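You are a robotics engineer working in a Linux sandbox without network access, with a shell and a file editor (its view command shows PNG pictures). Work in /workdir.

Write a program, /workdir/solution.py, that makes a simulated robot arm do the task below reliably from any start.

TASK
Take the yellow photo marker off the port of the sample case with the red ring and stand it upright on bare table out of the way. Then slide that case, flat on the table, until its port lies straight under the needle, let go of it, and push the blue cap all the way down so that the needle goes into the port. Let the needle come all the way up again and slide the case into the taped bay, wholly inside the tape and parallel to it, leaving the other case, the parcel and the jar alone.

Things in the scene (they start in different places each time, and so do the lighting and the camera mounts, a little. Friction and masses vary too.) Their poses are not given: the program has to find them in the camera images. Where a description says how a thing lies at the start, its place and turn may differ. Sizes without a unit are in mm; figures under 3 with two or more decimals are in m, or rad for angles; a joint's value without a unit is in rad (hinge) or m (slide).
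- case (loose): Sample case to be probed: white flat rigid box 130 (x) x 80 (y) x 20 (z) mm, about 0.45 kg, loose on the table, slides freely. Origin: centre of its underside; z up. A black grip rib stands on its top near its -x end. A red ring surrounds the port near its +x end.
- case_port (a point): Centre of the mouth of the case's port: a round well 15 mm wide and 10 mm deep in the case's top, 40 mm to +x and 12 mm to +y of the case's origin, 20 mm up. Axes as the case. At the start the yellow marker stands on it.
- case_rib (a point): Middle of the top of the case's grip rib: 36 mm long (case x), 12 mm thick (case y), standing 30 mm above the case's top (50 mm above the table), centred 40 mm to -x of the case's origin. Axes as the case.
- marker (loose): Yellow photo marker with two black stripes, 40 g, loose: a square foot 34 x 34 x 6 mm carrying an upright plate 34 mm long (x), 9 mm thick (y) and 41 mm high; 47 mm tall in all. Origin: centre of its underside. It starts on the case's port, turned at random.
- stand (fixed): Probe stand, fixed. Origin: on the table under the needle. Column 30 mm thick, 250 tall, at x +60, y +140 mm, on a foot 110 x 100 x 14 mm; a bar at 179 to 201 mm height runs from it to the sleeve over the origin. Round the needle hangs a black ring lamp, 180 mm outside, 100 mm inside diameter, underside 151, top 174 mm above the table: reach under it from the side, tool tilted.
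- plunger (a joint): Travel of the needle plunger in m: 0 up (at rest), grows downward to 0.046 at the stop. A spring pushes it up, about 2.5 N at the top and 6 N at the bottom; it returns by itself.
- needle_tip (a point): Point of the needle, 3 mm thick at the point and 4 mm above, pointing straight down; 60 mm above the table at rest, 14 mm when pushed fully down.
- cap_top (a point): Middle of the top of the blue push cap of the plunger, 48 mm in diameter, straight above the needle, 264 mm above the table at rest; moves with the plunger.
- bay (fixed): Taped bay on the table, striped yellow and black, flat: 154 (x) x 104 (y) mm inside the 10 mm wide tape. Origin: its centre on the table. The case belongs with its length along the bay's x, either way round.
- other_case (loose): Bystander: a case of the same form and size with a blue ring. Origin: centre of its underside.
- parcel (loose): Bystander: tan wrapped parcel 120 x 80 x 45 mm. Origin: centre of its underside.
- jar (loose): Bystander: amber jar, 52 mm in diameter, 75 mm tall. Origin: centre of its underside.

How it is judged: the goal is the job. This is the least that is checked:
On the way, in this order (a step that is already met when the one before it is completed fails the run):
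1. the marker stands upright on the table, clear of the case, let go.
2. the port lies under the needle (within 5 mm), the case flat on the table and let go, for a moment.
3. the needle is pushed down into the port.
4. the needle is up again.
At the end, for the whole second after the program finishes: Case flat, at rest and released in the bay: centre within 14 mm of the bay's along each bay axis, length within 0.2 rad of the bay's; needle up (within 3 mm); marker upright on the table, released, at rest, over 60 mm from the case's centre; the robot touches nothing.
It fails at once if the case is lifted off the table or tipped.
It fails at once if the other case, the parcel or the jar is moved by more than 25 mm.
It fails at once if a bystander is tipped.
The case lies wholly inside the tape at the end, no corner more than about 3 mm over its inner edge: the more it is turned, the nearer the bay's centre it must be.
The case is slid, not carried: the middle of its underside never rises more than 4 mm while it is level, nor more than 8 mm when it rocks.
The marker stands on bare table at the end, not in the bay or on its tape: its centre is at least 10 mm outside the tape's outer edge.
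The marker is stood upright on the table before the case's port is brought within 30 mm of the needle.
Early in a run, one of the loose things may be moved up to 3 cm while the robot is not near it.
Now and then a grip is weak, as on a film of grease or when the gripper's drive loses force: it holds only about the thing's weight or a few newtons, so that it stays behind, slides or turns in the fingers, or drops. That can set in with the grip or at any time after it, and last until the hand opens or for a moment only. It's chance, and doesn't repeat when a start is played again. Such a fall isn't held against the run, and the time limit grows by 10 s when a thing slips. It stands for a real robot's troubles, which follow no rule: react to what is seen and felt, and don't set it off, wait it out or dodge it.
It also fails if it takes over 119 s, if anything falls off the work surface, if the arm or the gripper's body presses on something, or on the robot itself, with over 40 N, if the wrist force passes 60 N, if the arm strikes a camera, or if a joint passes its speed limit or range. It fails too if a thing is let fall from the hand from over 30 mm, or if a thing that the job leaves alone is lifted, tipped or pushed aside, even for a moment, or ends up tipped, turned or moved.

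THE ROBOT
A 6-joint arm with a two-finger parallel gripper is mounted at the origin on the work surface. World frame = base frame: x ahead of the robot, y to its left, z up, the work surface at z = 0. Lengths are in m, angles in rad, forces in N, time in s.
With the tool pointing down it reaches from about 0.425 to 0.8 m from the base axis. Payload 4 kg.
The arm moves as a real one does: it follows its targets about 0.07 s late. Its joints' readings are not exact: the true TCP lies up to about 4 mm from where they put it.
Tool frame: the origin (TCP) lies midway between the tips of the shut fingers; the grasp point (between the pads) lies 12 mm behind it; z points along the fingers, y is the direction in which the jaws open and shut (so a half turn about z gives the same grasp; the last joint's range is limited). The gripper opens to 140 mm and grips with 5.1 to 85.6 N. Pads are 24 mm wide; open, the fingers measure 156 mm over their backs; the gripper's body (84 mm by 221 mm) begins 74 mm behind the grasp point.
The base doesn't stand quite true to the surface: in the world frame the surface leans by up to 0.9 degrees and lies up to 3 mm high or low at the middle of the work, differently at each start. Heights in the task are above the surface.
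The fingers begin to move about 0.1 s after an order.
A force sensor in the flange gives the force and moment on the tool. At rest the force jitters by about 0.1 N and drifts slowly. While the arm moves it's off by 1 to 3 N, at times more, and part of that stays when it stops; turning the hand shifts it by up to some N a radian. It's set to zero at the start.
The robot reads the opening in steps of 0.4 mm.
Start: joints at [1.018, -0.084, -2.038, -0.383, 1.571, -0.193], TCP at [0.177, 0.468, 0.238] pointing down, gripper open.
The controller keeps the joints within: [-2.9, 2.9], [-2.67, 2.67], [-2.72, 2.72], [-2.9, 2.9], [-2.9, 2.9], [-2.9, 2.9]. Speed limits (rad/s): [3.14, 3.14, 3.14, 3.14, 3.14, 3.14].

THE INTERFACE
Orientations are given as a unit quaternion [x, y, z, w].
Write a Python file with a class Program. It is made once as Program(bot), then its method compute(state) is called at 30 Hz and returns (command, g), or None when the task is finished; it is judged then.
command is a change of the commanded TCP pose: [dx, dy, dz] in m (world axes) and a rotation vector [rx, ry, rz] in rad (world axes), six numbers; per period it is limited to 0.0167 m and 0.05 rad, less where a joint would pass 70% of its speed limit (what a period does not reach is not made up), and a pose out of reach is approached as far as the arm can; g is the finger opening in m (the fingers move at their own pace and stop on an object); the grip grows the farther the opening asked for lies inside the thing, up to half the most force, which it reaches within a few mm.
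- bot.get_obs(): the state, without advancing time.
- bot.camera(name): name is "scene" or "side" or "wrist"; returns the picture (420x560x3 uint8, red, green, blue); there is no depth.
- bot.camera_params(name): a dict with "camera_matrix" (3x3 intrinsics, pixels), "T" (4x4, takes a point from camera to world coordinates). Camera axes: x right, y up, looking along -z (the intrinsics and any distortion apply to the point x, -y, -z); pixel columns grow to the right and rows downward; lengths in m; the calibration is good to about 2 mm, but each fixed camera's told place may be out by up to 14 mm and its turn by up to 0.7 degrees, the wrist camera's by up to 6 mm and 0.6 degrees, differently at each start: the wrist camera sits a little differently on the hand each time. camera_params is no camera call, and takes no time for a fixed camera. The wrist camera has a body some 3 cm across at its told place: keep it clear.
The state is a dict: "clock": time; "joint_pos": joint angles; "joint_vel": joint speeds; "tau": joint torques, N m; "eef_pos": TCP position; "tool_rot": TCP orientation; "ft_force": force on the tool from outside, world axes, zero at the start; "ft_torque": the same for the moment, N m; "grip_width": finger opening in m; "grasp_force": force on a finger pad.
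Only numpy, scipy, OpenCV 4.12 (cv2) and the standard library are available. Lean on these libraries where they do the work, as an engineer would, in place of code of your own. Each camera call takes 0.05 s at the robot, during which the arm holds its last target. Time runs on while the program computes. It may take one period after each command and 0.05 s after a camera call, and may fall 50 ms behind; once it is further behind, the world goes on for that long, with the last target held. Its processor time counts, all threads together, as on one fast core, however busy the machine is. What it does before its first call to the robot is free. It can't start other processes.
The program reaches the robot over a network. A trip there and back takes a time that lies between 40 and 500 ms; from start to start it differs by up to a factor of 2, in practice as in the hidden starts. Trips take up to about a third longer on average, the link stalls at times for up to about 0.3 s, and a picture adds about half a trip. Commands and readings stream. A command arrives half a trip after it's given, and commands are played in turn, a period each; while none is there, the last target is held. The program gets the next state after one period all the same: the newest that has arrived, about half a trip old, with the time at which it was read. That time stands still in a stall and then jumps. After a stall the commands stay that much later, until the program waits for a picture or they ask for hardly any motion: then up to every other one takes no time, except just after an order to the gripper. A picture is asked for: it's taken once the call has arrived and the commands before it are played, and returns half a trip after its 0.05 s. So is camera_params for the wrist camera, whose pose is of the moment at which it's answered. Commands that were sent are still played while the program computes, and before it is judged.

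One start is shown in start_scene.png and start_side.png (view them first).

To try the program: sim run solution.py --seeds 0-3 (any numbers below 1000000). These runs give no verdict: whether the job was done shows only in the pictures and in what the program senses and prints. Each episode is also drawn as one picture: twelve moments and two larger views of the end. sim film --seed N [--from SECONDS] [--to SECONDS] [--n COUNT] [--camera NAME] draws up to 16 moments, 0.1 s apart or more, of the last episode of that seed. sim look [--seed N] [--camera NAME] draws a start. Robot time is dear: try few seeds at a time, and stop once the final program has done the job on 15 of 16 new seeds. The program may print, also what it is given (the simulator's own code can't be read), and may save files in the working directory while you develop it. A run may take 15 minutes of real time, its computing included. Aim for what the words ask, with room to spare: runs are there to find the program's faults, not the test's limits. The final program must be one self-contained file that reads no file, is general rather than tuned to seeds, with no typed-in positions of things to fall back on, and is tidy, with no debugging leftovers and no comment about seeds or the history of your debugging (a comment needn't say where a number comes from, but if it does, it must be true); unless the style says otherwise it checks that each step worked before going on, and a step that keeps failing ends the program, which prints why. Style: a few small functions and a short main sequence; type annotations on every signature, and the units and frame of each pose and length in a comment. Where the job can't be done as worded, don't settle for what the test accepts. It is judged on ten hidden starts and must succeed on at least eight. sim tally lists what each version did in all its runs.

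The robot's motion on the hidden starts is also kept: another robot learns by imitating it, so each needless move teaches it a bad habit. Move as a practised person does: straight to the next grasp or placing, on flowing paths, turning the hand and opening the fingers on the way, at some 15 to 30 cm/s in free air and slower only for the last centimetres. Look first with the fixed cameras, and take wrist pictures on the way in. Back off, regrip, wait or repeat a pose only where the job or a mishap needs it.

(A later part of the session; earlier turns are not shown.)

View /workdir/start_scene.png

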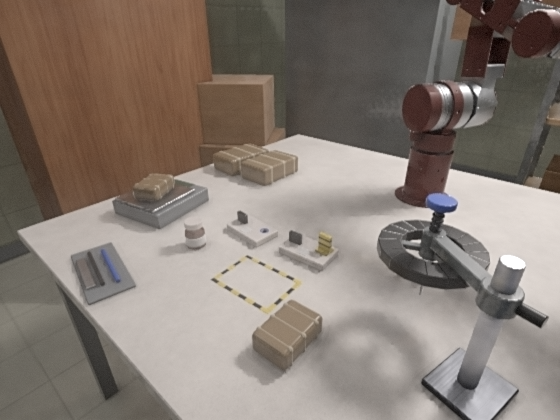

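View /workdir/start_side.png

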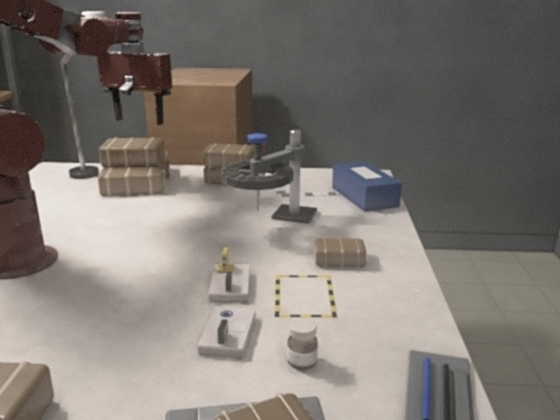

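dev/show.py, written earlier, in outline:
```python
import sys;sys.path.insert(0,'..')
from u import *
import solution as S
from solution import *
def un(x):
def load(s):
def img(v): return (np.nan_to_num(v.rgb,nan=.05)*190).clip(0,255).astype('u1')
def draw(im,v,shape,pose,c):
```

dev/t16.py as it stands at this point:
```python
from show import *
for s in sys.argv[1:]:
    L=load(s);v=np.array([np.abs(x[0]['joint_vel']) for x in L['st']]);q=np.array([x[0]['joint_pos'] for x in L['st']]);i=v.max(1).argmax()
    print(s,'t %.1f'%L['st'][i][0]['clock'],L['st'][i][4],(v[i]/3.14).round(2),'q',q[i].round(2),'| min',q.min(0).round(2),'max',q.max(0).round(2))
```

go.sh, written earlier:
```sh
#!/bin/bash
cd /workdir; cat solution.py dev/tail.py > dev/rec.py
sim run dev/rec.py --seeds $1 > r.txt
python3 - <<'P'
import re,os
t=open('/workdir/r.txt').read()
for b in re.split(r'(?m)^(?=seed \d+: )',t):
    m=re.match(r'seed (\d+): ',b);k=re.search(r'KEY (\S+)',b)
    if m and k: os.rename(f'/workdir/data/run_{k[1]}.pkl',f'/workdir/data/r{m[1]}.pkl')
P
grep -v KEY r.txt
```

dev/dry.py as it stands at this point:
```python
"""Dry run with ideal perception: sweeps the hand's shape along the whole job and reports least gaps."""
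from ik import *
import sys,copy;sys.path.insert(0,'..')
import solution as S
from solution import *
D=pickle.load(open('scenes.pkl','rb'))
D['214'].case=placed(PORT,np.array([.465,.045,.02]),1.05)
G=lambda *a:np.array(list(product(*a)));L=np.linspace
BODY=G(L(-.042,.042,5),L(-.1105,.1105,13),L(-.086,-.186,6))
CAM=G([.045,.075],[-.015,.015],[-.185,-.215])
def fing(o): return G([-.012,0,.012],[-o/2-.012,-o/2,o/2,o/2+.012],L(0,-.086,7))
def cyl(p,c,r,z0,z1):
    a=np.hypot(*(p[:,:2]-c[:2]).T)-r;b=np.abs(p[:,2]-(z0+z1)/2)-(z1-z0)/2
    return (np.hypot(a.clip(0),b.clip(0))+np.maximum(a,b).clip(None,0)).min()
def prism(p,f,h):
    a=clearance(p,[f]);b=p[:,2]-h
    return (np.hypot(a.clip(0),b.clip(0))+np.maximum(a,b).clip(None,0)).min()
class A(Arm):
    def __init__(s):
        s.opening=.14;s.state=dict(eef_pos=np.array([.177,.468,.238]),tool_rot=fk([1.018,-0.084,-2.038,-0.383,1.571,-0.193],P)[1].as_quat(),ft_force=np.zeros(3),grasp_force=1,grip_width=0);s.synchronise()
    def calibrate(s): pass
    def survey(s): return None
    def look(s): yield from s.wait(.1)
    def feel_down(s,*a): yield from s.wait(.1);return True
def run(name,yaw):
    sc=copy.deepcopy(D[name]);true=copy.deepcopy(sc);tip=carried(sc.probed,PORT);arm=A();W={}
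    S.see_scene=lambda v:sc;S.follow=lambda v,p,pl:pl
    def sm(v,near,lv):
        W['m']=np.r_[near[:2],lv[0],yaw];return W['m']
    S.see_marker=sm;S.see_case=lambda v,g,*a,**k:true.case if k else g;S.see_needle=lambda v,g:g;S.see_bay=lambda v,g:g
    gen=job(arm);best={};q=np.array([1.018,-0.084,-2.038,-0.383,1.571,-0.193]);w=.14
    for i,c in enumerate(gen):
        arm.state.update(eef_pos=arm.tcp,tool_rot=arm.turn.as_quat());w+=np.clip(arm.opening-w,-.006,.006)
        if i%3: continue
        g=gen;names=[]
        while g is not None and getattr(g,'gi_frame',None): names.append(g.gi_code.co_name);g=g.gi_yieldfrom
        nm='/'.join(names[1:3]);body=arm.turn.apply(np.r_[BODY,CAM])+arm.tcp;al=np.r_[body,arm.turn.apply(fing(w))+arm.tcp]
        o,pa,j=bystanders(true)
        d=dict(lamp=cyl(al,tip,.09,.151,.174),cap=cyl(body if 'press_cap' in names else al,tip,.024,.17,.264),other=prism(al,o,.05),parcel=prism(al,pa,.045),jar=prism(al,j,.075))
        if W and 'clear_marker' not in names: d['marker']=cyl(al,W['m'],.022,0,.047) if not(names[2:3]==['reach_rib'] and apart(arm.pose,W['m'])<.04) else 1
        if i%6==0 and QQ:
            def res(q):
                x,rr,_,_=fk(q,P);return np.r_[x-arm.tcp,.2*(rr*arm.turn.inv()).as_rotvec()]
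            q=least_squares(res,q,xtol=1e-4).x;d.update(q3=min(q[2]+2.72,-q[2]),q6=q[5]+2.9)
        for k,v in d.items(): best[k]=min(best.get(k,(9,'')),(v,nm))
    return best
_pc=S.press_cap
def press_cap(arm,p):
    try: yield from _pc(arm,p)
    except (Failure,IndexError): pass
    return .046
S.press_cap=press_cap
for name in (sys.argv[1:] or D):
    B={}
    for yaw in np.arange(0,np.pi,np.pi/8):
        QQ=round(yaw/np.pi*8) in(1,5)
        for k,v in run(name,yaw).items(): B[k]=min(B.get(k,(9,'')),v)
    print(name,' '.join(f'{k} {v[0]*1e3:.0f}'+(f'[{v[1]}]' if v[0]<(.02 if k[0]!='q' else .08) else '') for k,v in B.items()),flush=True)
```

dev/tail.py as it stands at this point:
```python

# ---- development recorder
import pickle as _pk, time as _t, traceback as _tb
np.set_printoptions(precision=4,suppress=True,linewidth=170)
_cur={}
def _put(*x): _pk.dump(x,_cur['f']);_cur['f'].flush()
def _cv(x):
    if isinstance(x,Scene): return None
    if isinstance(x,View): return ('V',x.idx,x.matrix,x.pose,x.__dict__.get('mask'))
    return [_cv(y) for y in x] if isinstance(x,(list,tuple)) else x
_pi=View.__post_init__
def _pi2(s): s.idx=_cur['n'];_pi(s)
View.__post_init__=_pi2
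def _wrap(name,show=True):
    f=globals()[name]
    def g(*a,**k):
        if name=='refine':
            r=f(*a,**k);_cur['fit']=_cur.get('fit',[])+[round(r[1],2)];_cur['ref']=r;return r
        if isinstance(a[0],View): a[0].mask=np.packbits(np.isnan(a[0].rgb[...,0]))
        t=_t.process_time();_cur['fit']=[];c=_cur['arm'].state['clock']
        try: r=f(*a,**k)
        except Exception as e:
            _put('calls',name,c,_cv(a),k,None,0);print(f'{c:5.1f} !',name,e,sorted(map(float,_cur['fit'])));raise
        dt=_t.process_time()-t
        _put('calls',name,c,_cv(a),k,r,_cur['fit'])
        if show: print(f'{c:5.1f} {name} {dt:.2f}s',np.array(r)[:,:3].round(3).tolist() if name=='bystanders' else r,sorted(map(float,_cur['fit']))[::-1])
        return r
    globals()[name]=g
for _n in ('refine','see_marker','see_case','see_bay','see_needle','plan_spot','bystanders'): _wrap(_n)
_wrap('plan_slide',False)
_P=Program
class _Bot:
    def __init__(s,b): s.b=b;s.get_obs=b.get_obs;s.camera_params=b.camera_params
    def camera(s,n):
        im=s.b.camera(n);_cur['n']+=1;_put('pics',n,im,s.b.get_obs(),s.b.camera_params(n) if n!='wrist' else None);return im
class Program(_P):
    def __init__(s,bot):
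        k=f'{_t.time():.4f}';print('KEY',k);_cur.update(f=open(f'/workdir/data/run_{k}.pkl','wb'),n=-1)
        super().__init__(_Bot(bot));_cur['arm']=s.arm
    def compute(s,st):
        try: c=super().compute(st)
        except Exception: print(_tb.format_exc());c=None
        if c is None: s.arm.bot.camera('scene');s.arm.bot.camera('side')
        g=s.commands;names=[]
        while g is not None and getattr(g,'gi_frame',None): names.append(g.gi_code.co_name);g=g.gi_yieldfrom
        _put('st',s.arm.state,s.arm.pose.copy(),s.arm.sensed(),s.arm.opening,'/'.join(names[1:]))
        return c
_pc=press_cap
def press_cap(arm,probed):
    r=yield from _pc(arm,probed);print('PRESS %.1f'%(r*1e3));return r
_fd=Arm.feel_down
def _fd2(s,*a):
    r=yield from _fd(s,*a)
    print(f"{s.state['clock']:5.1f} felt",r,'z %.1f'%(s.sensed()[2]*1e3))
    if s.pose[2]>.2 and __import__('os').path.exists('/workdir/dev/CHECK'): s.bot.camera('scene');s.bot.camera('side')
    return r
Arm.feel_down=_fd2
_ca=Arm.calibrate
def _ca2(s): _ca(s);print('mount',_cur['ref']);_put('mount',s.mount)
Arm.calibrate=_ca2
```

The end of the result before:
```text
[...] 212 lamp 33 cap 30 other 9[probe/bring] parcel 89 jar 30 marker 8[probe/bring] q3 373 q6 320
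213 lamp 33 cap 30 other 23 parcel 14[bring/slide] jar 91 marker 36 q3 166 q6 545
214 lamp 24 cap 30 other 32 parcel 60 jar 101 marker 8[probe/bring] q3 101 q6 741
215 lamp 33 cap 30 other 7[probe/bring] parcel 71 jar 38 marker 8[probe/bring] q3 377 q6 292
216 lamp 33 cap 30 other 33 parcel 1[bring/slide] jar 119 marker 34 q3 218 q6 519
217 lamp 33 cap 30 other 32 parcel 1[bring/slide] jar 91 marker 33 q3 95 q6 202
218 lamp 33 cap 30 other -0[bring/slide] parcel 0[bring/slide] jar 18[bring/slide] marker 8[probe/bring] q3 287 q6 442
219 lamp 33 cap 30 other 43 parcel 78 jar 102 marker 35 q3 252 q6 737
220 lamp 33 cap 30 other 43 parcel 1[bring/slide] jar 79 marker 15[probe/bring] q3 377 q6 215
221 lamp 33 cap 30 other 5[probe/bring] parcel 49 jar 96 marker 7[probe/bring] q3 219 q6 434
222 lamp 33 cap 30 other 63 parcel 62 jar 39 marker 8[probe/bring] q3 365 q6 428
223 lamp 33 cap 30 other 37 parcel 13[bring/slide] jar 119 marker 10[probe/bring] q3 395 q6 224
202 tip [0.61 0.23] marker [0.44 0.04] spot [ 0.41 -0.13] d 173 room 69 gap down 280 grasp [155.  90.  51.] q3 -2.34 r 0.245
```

```bash
cd /workdir/dev && cat > t23.py <<'E'
from show import *
out=[]
for s,k in((20,2),(20,4),(1,2)):
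    L=load(s);P=[p for p in L['pics'] if p[0]!='wrist'][k:k+2]
    for n,im,st,p in P:
        v=View(im,p['camera_matrix'],p['T']);r=R.from_quat(st['tool_rot']);c=v.project(st['eef_pos']+r.apply([0,0,-.1]));K=4
        x0,y0=(c-(100,80)).astype(int).clip(0);w=cv2.resize(np.pad(im,((0,200),(0,200),(0,0)))[y0:y0+160,x0:x0+200],None,fx=K,fy=K,interpolation=cv2.INTER_CUBIC)
        B=(v.project(r.apply(box(.084,.221,-.086,-.176))+st['eef_pos'])-(x0,y0)+.5)*K
        for i in range(8):
            for j in(1,2,4):
                if not i&j: cv2.line(w,B[i].astype(int).tolist(),B[i|j].astype(int).tolist(),(0,255,0),1)
        out.append(w)
sheet(out,2)
E
python3 t23.py
```

View /workdir/m0.png

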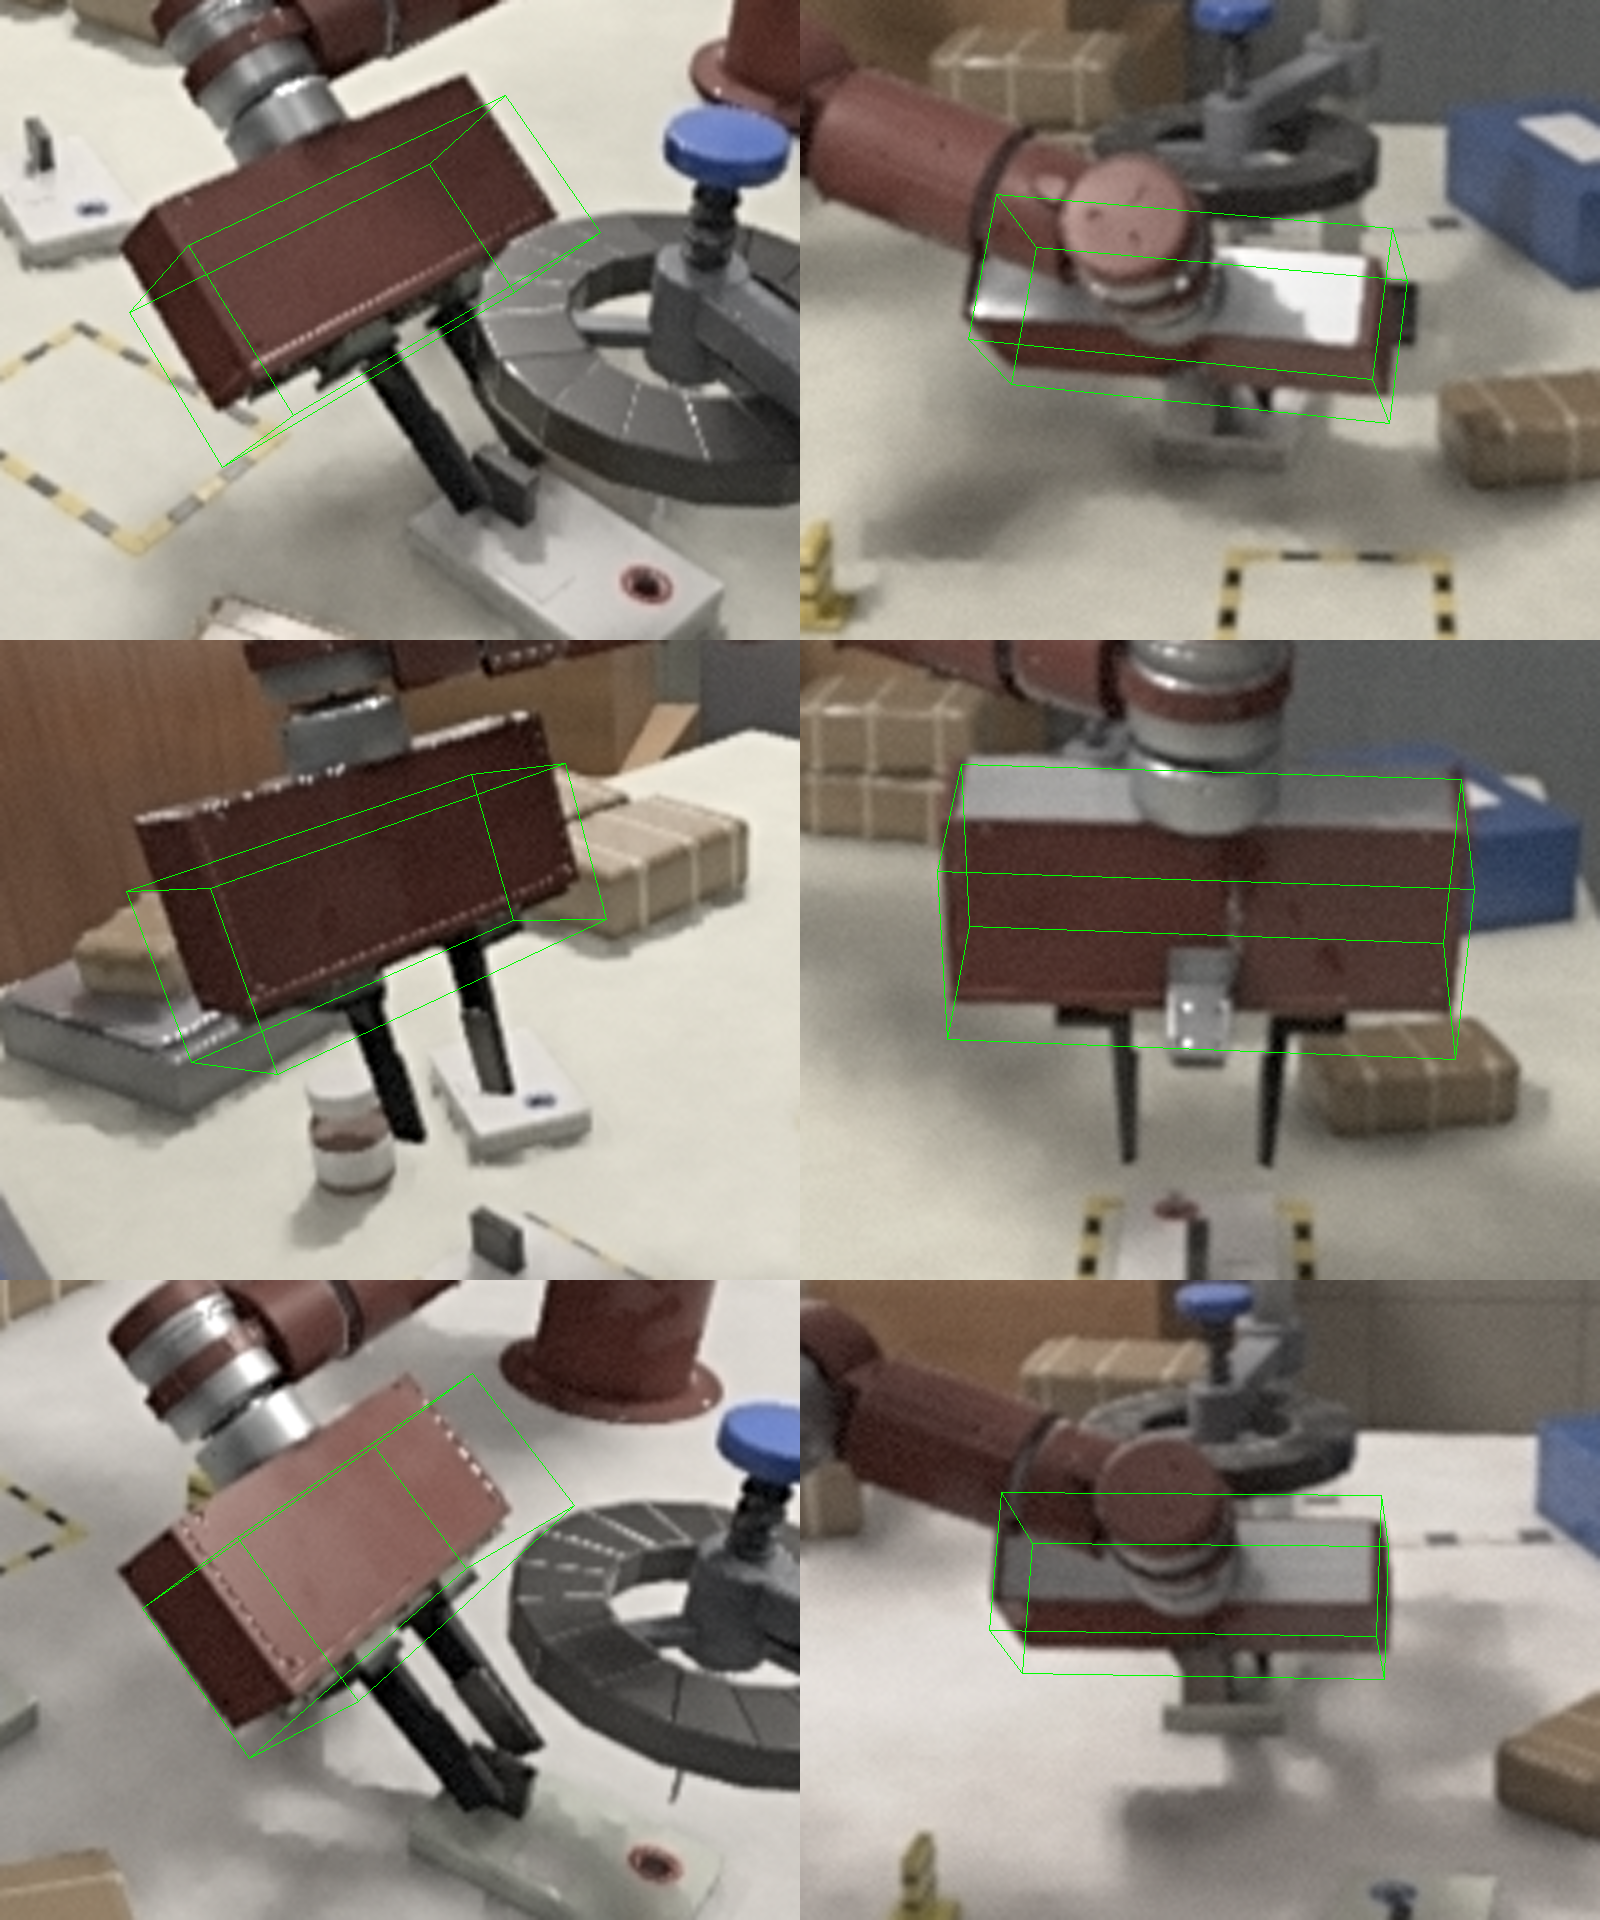

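```bash
cd /workdir/dev && python3 - <<'E'
s=open('dry.py').read()
s=s.replace("BODY=G(L(-.042,.042,5),L(-.1105,.1105,13),L(-.086,-.186,6))","BODY=np.r_[G(L(-.031,.031,5),L(-.1105,.1105,13),L(-.098,-.195,6)),G([-.056,-.03],[-.016,0,.016],[-.086,-.12])]")
s=s.replace("arm.state.update(eef_pos=arm.tcp,","arm.state.update(eef_pos=arm.tcp+(0,0,.00049),")
s=s.replace("al=np.r_[body,arm.turn.apply(fing(w))+arm.tcp]","al=np.r_[body,arm.turn.apply(fing(w))+arm.tcp]-(0,0,.004)")
s=s.replace("other=prism(al,o,.05)","other=min(prism(al,o,.02),prism(al,footprint(np.append(carried(np.r_[o[:2],0,o[2]],RIB),o[2]),.036,.012),.05))")
s=s.replace("np.arange(0,np.pi,np.pi/8)","np.arange(0,np.pi,np.pi/4)").replace("in(1,5)","in(99,)")
open('dry.py','w').write(s)
E
(python3 dry.py $(printf "%03d " $(seq 0 15)) > d1.txt 2>&1 & python3 dry.py 020 021 022 106 $(seq 200 209) > d2.txt 2>&1 & python3 dry.py $(seq 210 223) > d3.txt 2>&1; wait); cat d1.txt d2.txt d3.txt
```

```text
000 lamp 35 cap 51 other 30 parcel 33 jar 51 marker 27
001 lamp 35 cap 51 other 31 parcel 60 jar 44 marker 27
002 lamp 35 cap 51 other 28 parcel 72 jar 82 marker 26
003 lamp 35 cap 51 other 44 parcel 93 jar 37 marker 26
004 lamp 35 cap 51 other 42 parcel 105 jar 48 marker 27
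005 lamp 35 cap 51 other 48 parcel 66 jar 133 marker 27
006 lamp 35 cap 51 other 27 parcel 28 jar 69 marker 31
007 lamp 35 cap 51 other 56 parcel 35 jar 42 marker 30
008 lamp 35 cap 51 other 64 parcel 28 jar 43 marker 27
009 lamp 35 cap 51 other 35 parcel 63 jar 104 marker 26
010 lamp 35 cap 51 other 34 parcel 104 jar 49 marker 27
011 lamp 35 cap 51 other 48 parcel 68 jar 43 marker 30
012 lamp 35 cap 50 other 32 parcel 99 jar 30 marker 31
013 lamp 35 cap 51 other 37 parcel 76 jar 122 marker 32
014 lamp 35 cap 51 other 24 parcel 71 jar 61 marker 28
015 lamp 35 cap 51 other 53 parcel 59 jar 76 marker 31
020 lamp 35 cap 51 other 75 parcel 84 jar 61 marker 36
021 lamp 35 cap 51 other 86 parcel 112 jar 36 marker 28
022 lamp 34 cap 21 other 34 parcel 105 jar 39 marker 27
106 lamp 35 cap 51 other 28 parcel 36 jar 44 marker 31
200 lamp 35 cap 51 other 44 parcel 67 jar 33 marker 32
201 lamp 35 cap 51 other 33 parcel 28 jar 55 marker 40
202 lamp 35 cap 51 other 94 parcel 28 jar 87 marker 27
203 lamp 35 cap 51 other 55 parcel 74 jar 46 marker 29
204 lamp 35 cap 51 other 25 parcel 34 jar 94 marker 29
205 lamp 35 cap 51 other 35 parcel 91 jar 96 marker 28
206 lamp 35 cap 51 other 32 parcel 28 jar 7[probe/reach_rib] marker 32
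207 lamp 35 cap 51 other 49 parcel 30 jar 53 marker 27
208 lamp 35 cap 51 other 57 parcel 91 jar 36 marker 31
209 lamp 35 cap 51 other 49 parcel 71 jar 33 marker 29
210 lamp 35 cap 51 other 47 parcel 28 jar 98 marker 32
211 lamp 35 cap 51 other 62 parcel 28 jar 84 marker 30
212 lamp 35 cap 37 other 52 parcel 102 jar 40 marker 27
213 lamp 35 cap 51 other 44 parcel 40 jar 95 marker 35
214 lamp 35 cap 51 other 66 parcel 74 jar 92 marker 24
215 lamp 35 cap 51 other 28 parcel 86 jar 35 marker 27
216 lamp 35 cap 51 other 67 parcel 8[probe/press_cap] jar 121 marker 35
217 lamp 35 cap 51 other 56 parcel 28 jar 83 marker 30
218 lamp 35 cap 51 other 24 parcel 28 jar 43 marker 27
219 lamp 35 cap 51 other 74 parcel 78 jar 111 marker 34
220 lamp 35 cap 51 other 66 parcel 28 jar 71 marker 34
221 lamp 35 cap 51 other 39 parcel 58 jar 89 marker 27
222 lamp 35 cap 47 other 92 parcel 72 jar 54 marker 27
223 lamp 35 cap 51 other 48 parcel 35 jar 119 marker 29
```

```bash
cd /workdir/dev && cat > t24.py <<'E'
from show import *
for s in sys.argv[1:]:
    L=load(s)
    r=np.array([(st['clock'],m[2]*1e3,st['grasp_force'],np.linalg.norm(st['ft_force']),p[2]*1e3) for st,p,m,g,name in L['st'] if name.count('press_cap')])
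    lo=np.where(r[:,2]>0.1)[0]
    if not len(lo): continue
    z=[c for c in L['calls'] if c[0]=='see_needle'][1][4][2]*1e3-60
    c0=[c for c in L['calls'] if c[0]=='see_case'][0][4][2]*1e3
    b=r[lo,1].min()
    print(s,'first z %.1f'%c0,'z at needle %.1f'%z,'by cap %.1f'%(b-234.9),'err %.1f'%(z-b+234.9),'peak %.0f'%r[:,3].max(),'cmd lag at contact %.0f'%(r[lo[0],1]-r[lo[0],4]))
E
python3 t24.py 0 1 2 3 4 5 6 7 8 9 10 11 12 13 14 20 21 22
```

```text
0 first z 0.3 z at needle 1.5 by cap 2.2 err -0.7 peak 19 cmd lag at contact 35
1 first z -1.1 z at needle -1.7 by cap -1.6 err -0.1 peak 19 cmd lag at contact 24
2 first z -3.3 z at needle -1.7 by cap -0.4 err -1.3 peak 14 cmd lag at contact 24
3 first z -8.6 z at needle -7.2 by cap -4.6 err -2.6 peak 12 cmd lag at contact 26
4 first z -1.5 z at needle -2.3 by cap 0.1 err -2.4 peak 16 cmd lag at contact 29
5 first z -3.0 z at needle -1.0 by cap -0.1 err -0.9 peak 18 cmd lag at contact 27
6 first z -0.5 z at needle -0.5 by cap 1.4 err -1.9 peak 23 cmd lag at contact 29
7 first z -4.3 z at needle -1.1 by cap 2.5 err -3.6 peak 11 cmd lag at contact 21
8 first z -6.4 z at needle -7.5 by cap -2.8 err -4.7 peak 12 cmd lag at contact 24
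9 first z -0.9 z at needle -2.6 by cap -4.1 err 1.5 peak 15 cmd lag at contact 19
10 first z 1.1 z at needle 1.3 by cap 0.9 err 0.4 peak 20 cmd lag at contact 22
11 first z -6.5 z at needle -7.4 by cap -6.5 err -0.9 peak 16 cmd lag at contact 21
12 first z -3.2 z at needle -5.9 by cap -4.6 err -1.2 peak 18 cmd lag at contact 27
13 first z 1.1 z at needle 0.2 by cap -0.9 err 1.1 peak 18 cmd lag at contact 21
14 first z -2.5 z at needle -3.8 by cap -4.5 err 0.7 peak 18 cmd lag at contact 33
20 first z -4.1 z at needle -5.7 by cap -3.8 err -1.9 peak 18 cmd lag at contact 26
21 first z -0.3 z at needle -3.0 by cap -1.4 err -1.5 peak 23 cmd lag at contact 20
22 first z -2.6 z at needle -3.4 by cap -4.0 err 0.6 peak 23 cmd lag at contact 22
```

```bash
cd /workdir/dev && sed -i "s/'plan_spot','bystanders')/'plan_spot','plan_grasp')/" tail.py && sed -i "s/if isinstance(a\[0\],View)/if isinstance(a[0],View)/" tail.py && ./go.sh 106 | cut -c1-150; ./go.sh 214 | cut -c1-150; ./go.sh 216 | cut -c1-150; python3 t16.py 106 214 216; python3 show.py 214 106
```

View /workdir/m0.png

```text
seed 106: ran (35.01 s, 0.61 s of it while the program computed)
  peaks (forces smoothed over 0.04 s; joint_speed as a share of its limit): {'wrist_N': 13.1, 'joint_speed': 0.46}
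  printed:
    mount (array([ 0.0006,  0.0001, -0.0011, -0.0003]), np.float64(0.6111111111111112))
      5.2 see_marker 0.17s [0.5052 0.0016 0.0199 0.8287] [0.93, 0.93, 0.91, 0.52, 0.52, 0.2]
      5.2 plan_spot 0.04s [0.4252 0.0716] []
      5.2 plan_grasp 0.00s (array([0.5052, 0.0016, 0.0599, 0.8433, 0.4363]), 0.009) []
      9.9 felt True z 40.6
     10.8 see_marker 0.16s [ 0.4272  0.0714 -0.0001  1.5189] [0.95, 0.57, 0.29, 0.25, 0.24, 0.21]
     12.8 see_case 0.07s [ 0.5158 -0.0384 -0.0016  1.5107] [0.96, 0.95]
     16.7 see_case 0.03s [ 0.6508  0.0899 -0.0002  1.3714] [1.0]
     16.7 see_needle 0.18s [0.6646 0.1517 0.0598] [0.88, 0.86, 0.48]
     18.3 see_case 0.09s [0.6687 0.1107 0.0001 1.3671] [1.0, 0.86]
     18.3 see_needle 0.14s [0.665  0.1535 0.0601] [0.75, 0.72, 0.63]
     23.3 felt True z 234.3
    PRESS 46.6
     30.6 see_case 0.02s [ 0.6703 -0.1197 -0.0033  1.2619] [0.88]
     30.6 see_bay 0.10s [ 0.683  -0.1201 -0.0011  1.1898] [0.83]
     32.1 see_case 0.14s [ 0.6831 -0.1213 -0.0032  1.1908] [0.88, 0.87]
     32.1 see_bay 0.14s [ 0.6833 -0.1199 -0.0005  1.1912] [0.98]
seed 106 drawn, picture: /workdir/pics/film_81_106.png
1 run
seed 214: ran (37.11 s, 0.5 s of it while the program computed)
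  peaks (forces smoothed over 0.04 s; joint_speed as a share of its limit): {'wrist_N': 16.73, 'joint_speed': 0.53}
  printed:
    mount (array([0.0018, 0.0015, 0.0018, 0.0025]), np.float64(0.6))
      5.3 see_marker 0.14s [0.4714 0.0505 0.02   0.6094] [1.0, 0.97, 0.95, 0.67, 0.62, 0.45]
      5.3 plan_spot 0.04s [ 0.5014 -0.1195] []
      5.3 plan_grasp 0.00s (array([0.4714, 0.0505, 0.06  , 0.783 , 0.4363]), 0.009) []
     11.2 felt True z 38.4
     12.1 see_marker 0.16s [ 0.5033 -0.1209 -0.      1.5199] [0.96, 0.91, 0.57, 0.29, 0.23, 0.23]
     14.1 see_case 0.12s [ 0.4636  0.0113 -0.0012  1.0513] [0.96, 0.95]
     18.0 see_case 0.02s [ 0.5657  0.1086 -0.      1.3849] [1.0]
     18.0 see_needle 0.13s [0.5708 0.1577 0.06  ] [0.69, 0.62, 0.58]
     19.6 see_case 0.07s [0.5774 0.1173 0.0001 1.4255] [1.0, 0.85]
     19.6 see_needle 0.14s [0.571  0.1573 0.0602] [0.64, 0.52, 0.5]
     24.5 felt True z 235.5
    PRESS 45.7
     32.4 see_case 0.03s [ 0.6636 -0.1087 -0.0027  1.5635] [0.88]
     32.4 see_bay 0.12s [ 0.6715 -0.1218 -0.0004  1.5186] [0.79]
     34.0 see_case 0.07s [ 0.6722 -0.1204 -0.0028  1.517 ] [0.91, 0.82]
     34.0 see_bay 0.09s [ 0.6722 -0.1212  0.0002  1.519 ] [1.0]
seed 214 drawn, picture: /workdir/pics/film_82_214.png
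1 run
seed 216: ran (35.21 s, 0.47 s of it while the program computed)
  peaks (forces smoothed over 0.04 s; joint_speed as a share of its limit): {'wrist_N': 16.72, 'joint_speed': 0.47}
  printed:
    mount (array([ 0.003 ,  0.0027,  0.0048, -0.0032]), np.float64(0.6))
      5.3 see_marker 0.27s [0.5359 0.0656 0.02   1.3954] [0.96, 0.96, 0.5, 0.5, 0.38, 0.18]
      5.3 plan_spot 0.08s [0.4259 0.0656] []
      5.3 plan_grasp 0.00s (array([0.5359, 0.0656, 0.06  , 1.2619, 0.4363]), 0.009) []
      9.7 felt True z 41.6
     10.5 see_marker 0.14s [0.427  0.0645 0.     1.5114] [1.0, 0.93, 0.55, 0.24, 0.22, 0.21]
     12.4 see_case 0.11s [ 0.5464  0.0261 -0.001   1.4982] [0.85, 0.8]
     16.2 see_case 0.03s [ 0.6389  0.1443 -0.0028  1.4333] [1.0]
     16.2 see_needle 0.24s [0.6532 0.2058 0.0572] [0.23, 0.22, 0.2]
     18.0 see_case 0.09s [ 0.6607  0.1643 -0.0031  1.4401] [1.0, 0.93]
     18.0 see_needle 0.14s [0.653  0.2067 0.057 ] [0.77, 0.72, 0.53]
     22.2 felt True z 232.8
    PRESS 45.2
     30.5 see_case 0.04s [ 0.653  -0.1262 -0.0041  1.4144] [0.97]
     30.5 see_bay 0.16s [ 0.6716 -0.1199  0.0011  1.444 ] [0.77]
     32.2 see_case 0.10s [ 0.6718 -0.122  -0.0043  1.4488] [0.94, 0.88]
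     32.2 see_bay 0.12s [ 0.6725 -0.1195  0.0021  1.4428] [1.0]
seed 216 drawn, picture: /workdir/pics/film_83_216.png
1 run
106 t 6.6 clear_marker/move [0.09 0.23 0.1  0.46 0.02 0.32] q [-0.46  0.35 -2.43 -1.29  2.   -1.41] | min [-0.82 -0.43 -2.55 -1.63  1.57 -2.42] max [ 1.02  0.85 -1.55 -0.09  2.46 -0.19]
214 t 6.7 clear_marker/move [0.06 0.35 0.05 0.53 0.04 0.33] q [-0.37  0.34 -2.6  -1.5   1.99 -1.27] | min [-0.9  -0.4  -2.6  -1.89  1.57 -2.18] max [ 1.02  0.84 -1.41  0.07  2.46 -0.19]
216 t 11.3 probe/reach_rib/move [0.15 0.22 0.16 0.47 0.09 0.16] q [-0.39  0.18 -2.5  -0.94  2.01 -1.94] | min [-0.65 -0.39 -2.54 -1.24  1.57 -2.31] max [ 1.02  0.87 -1.44 -0.13  2.46 -0.19]
```

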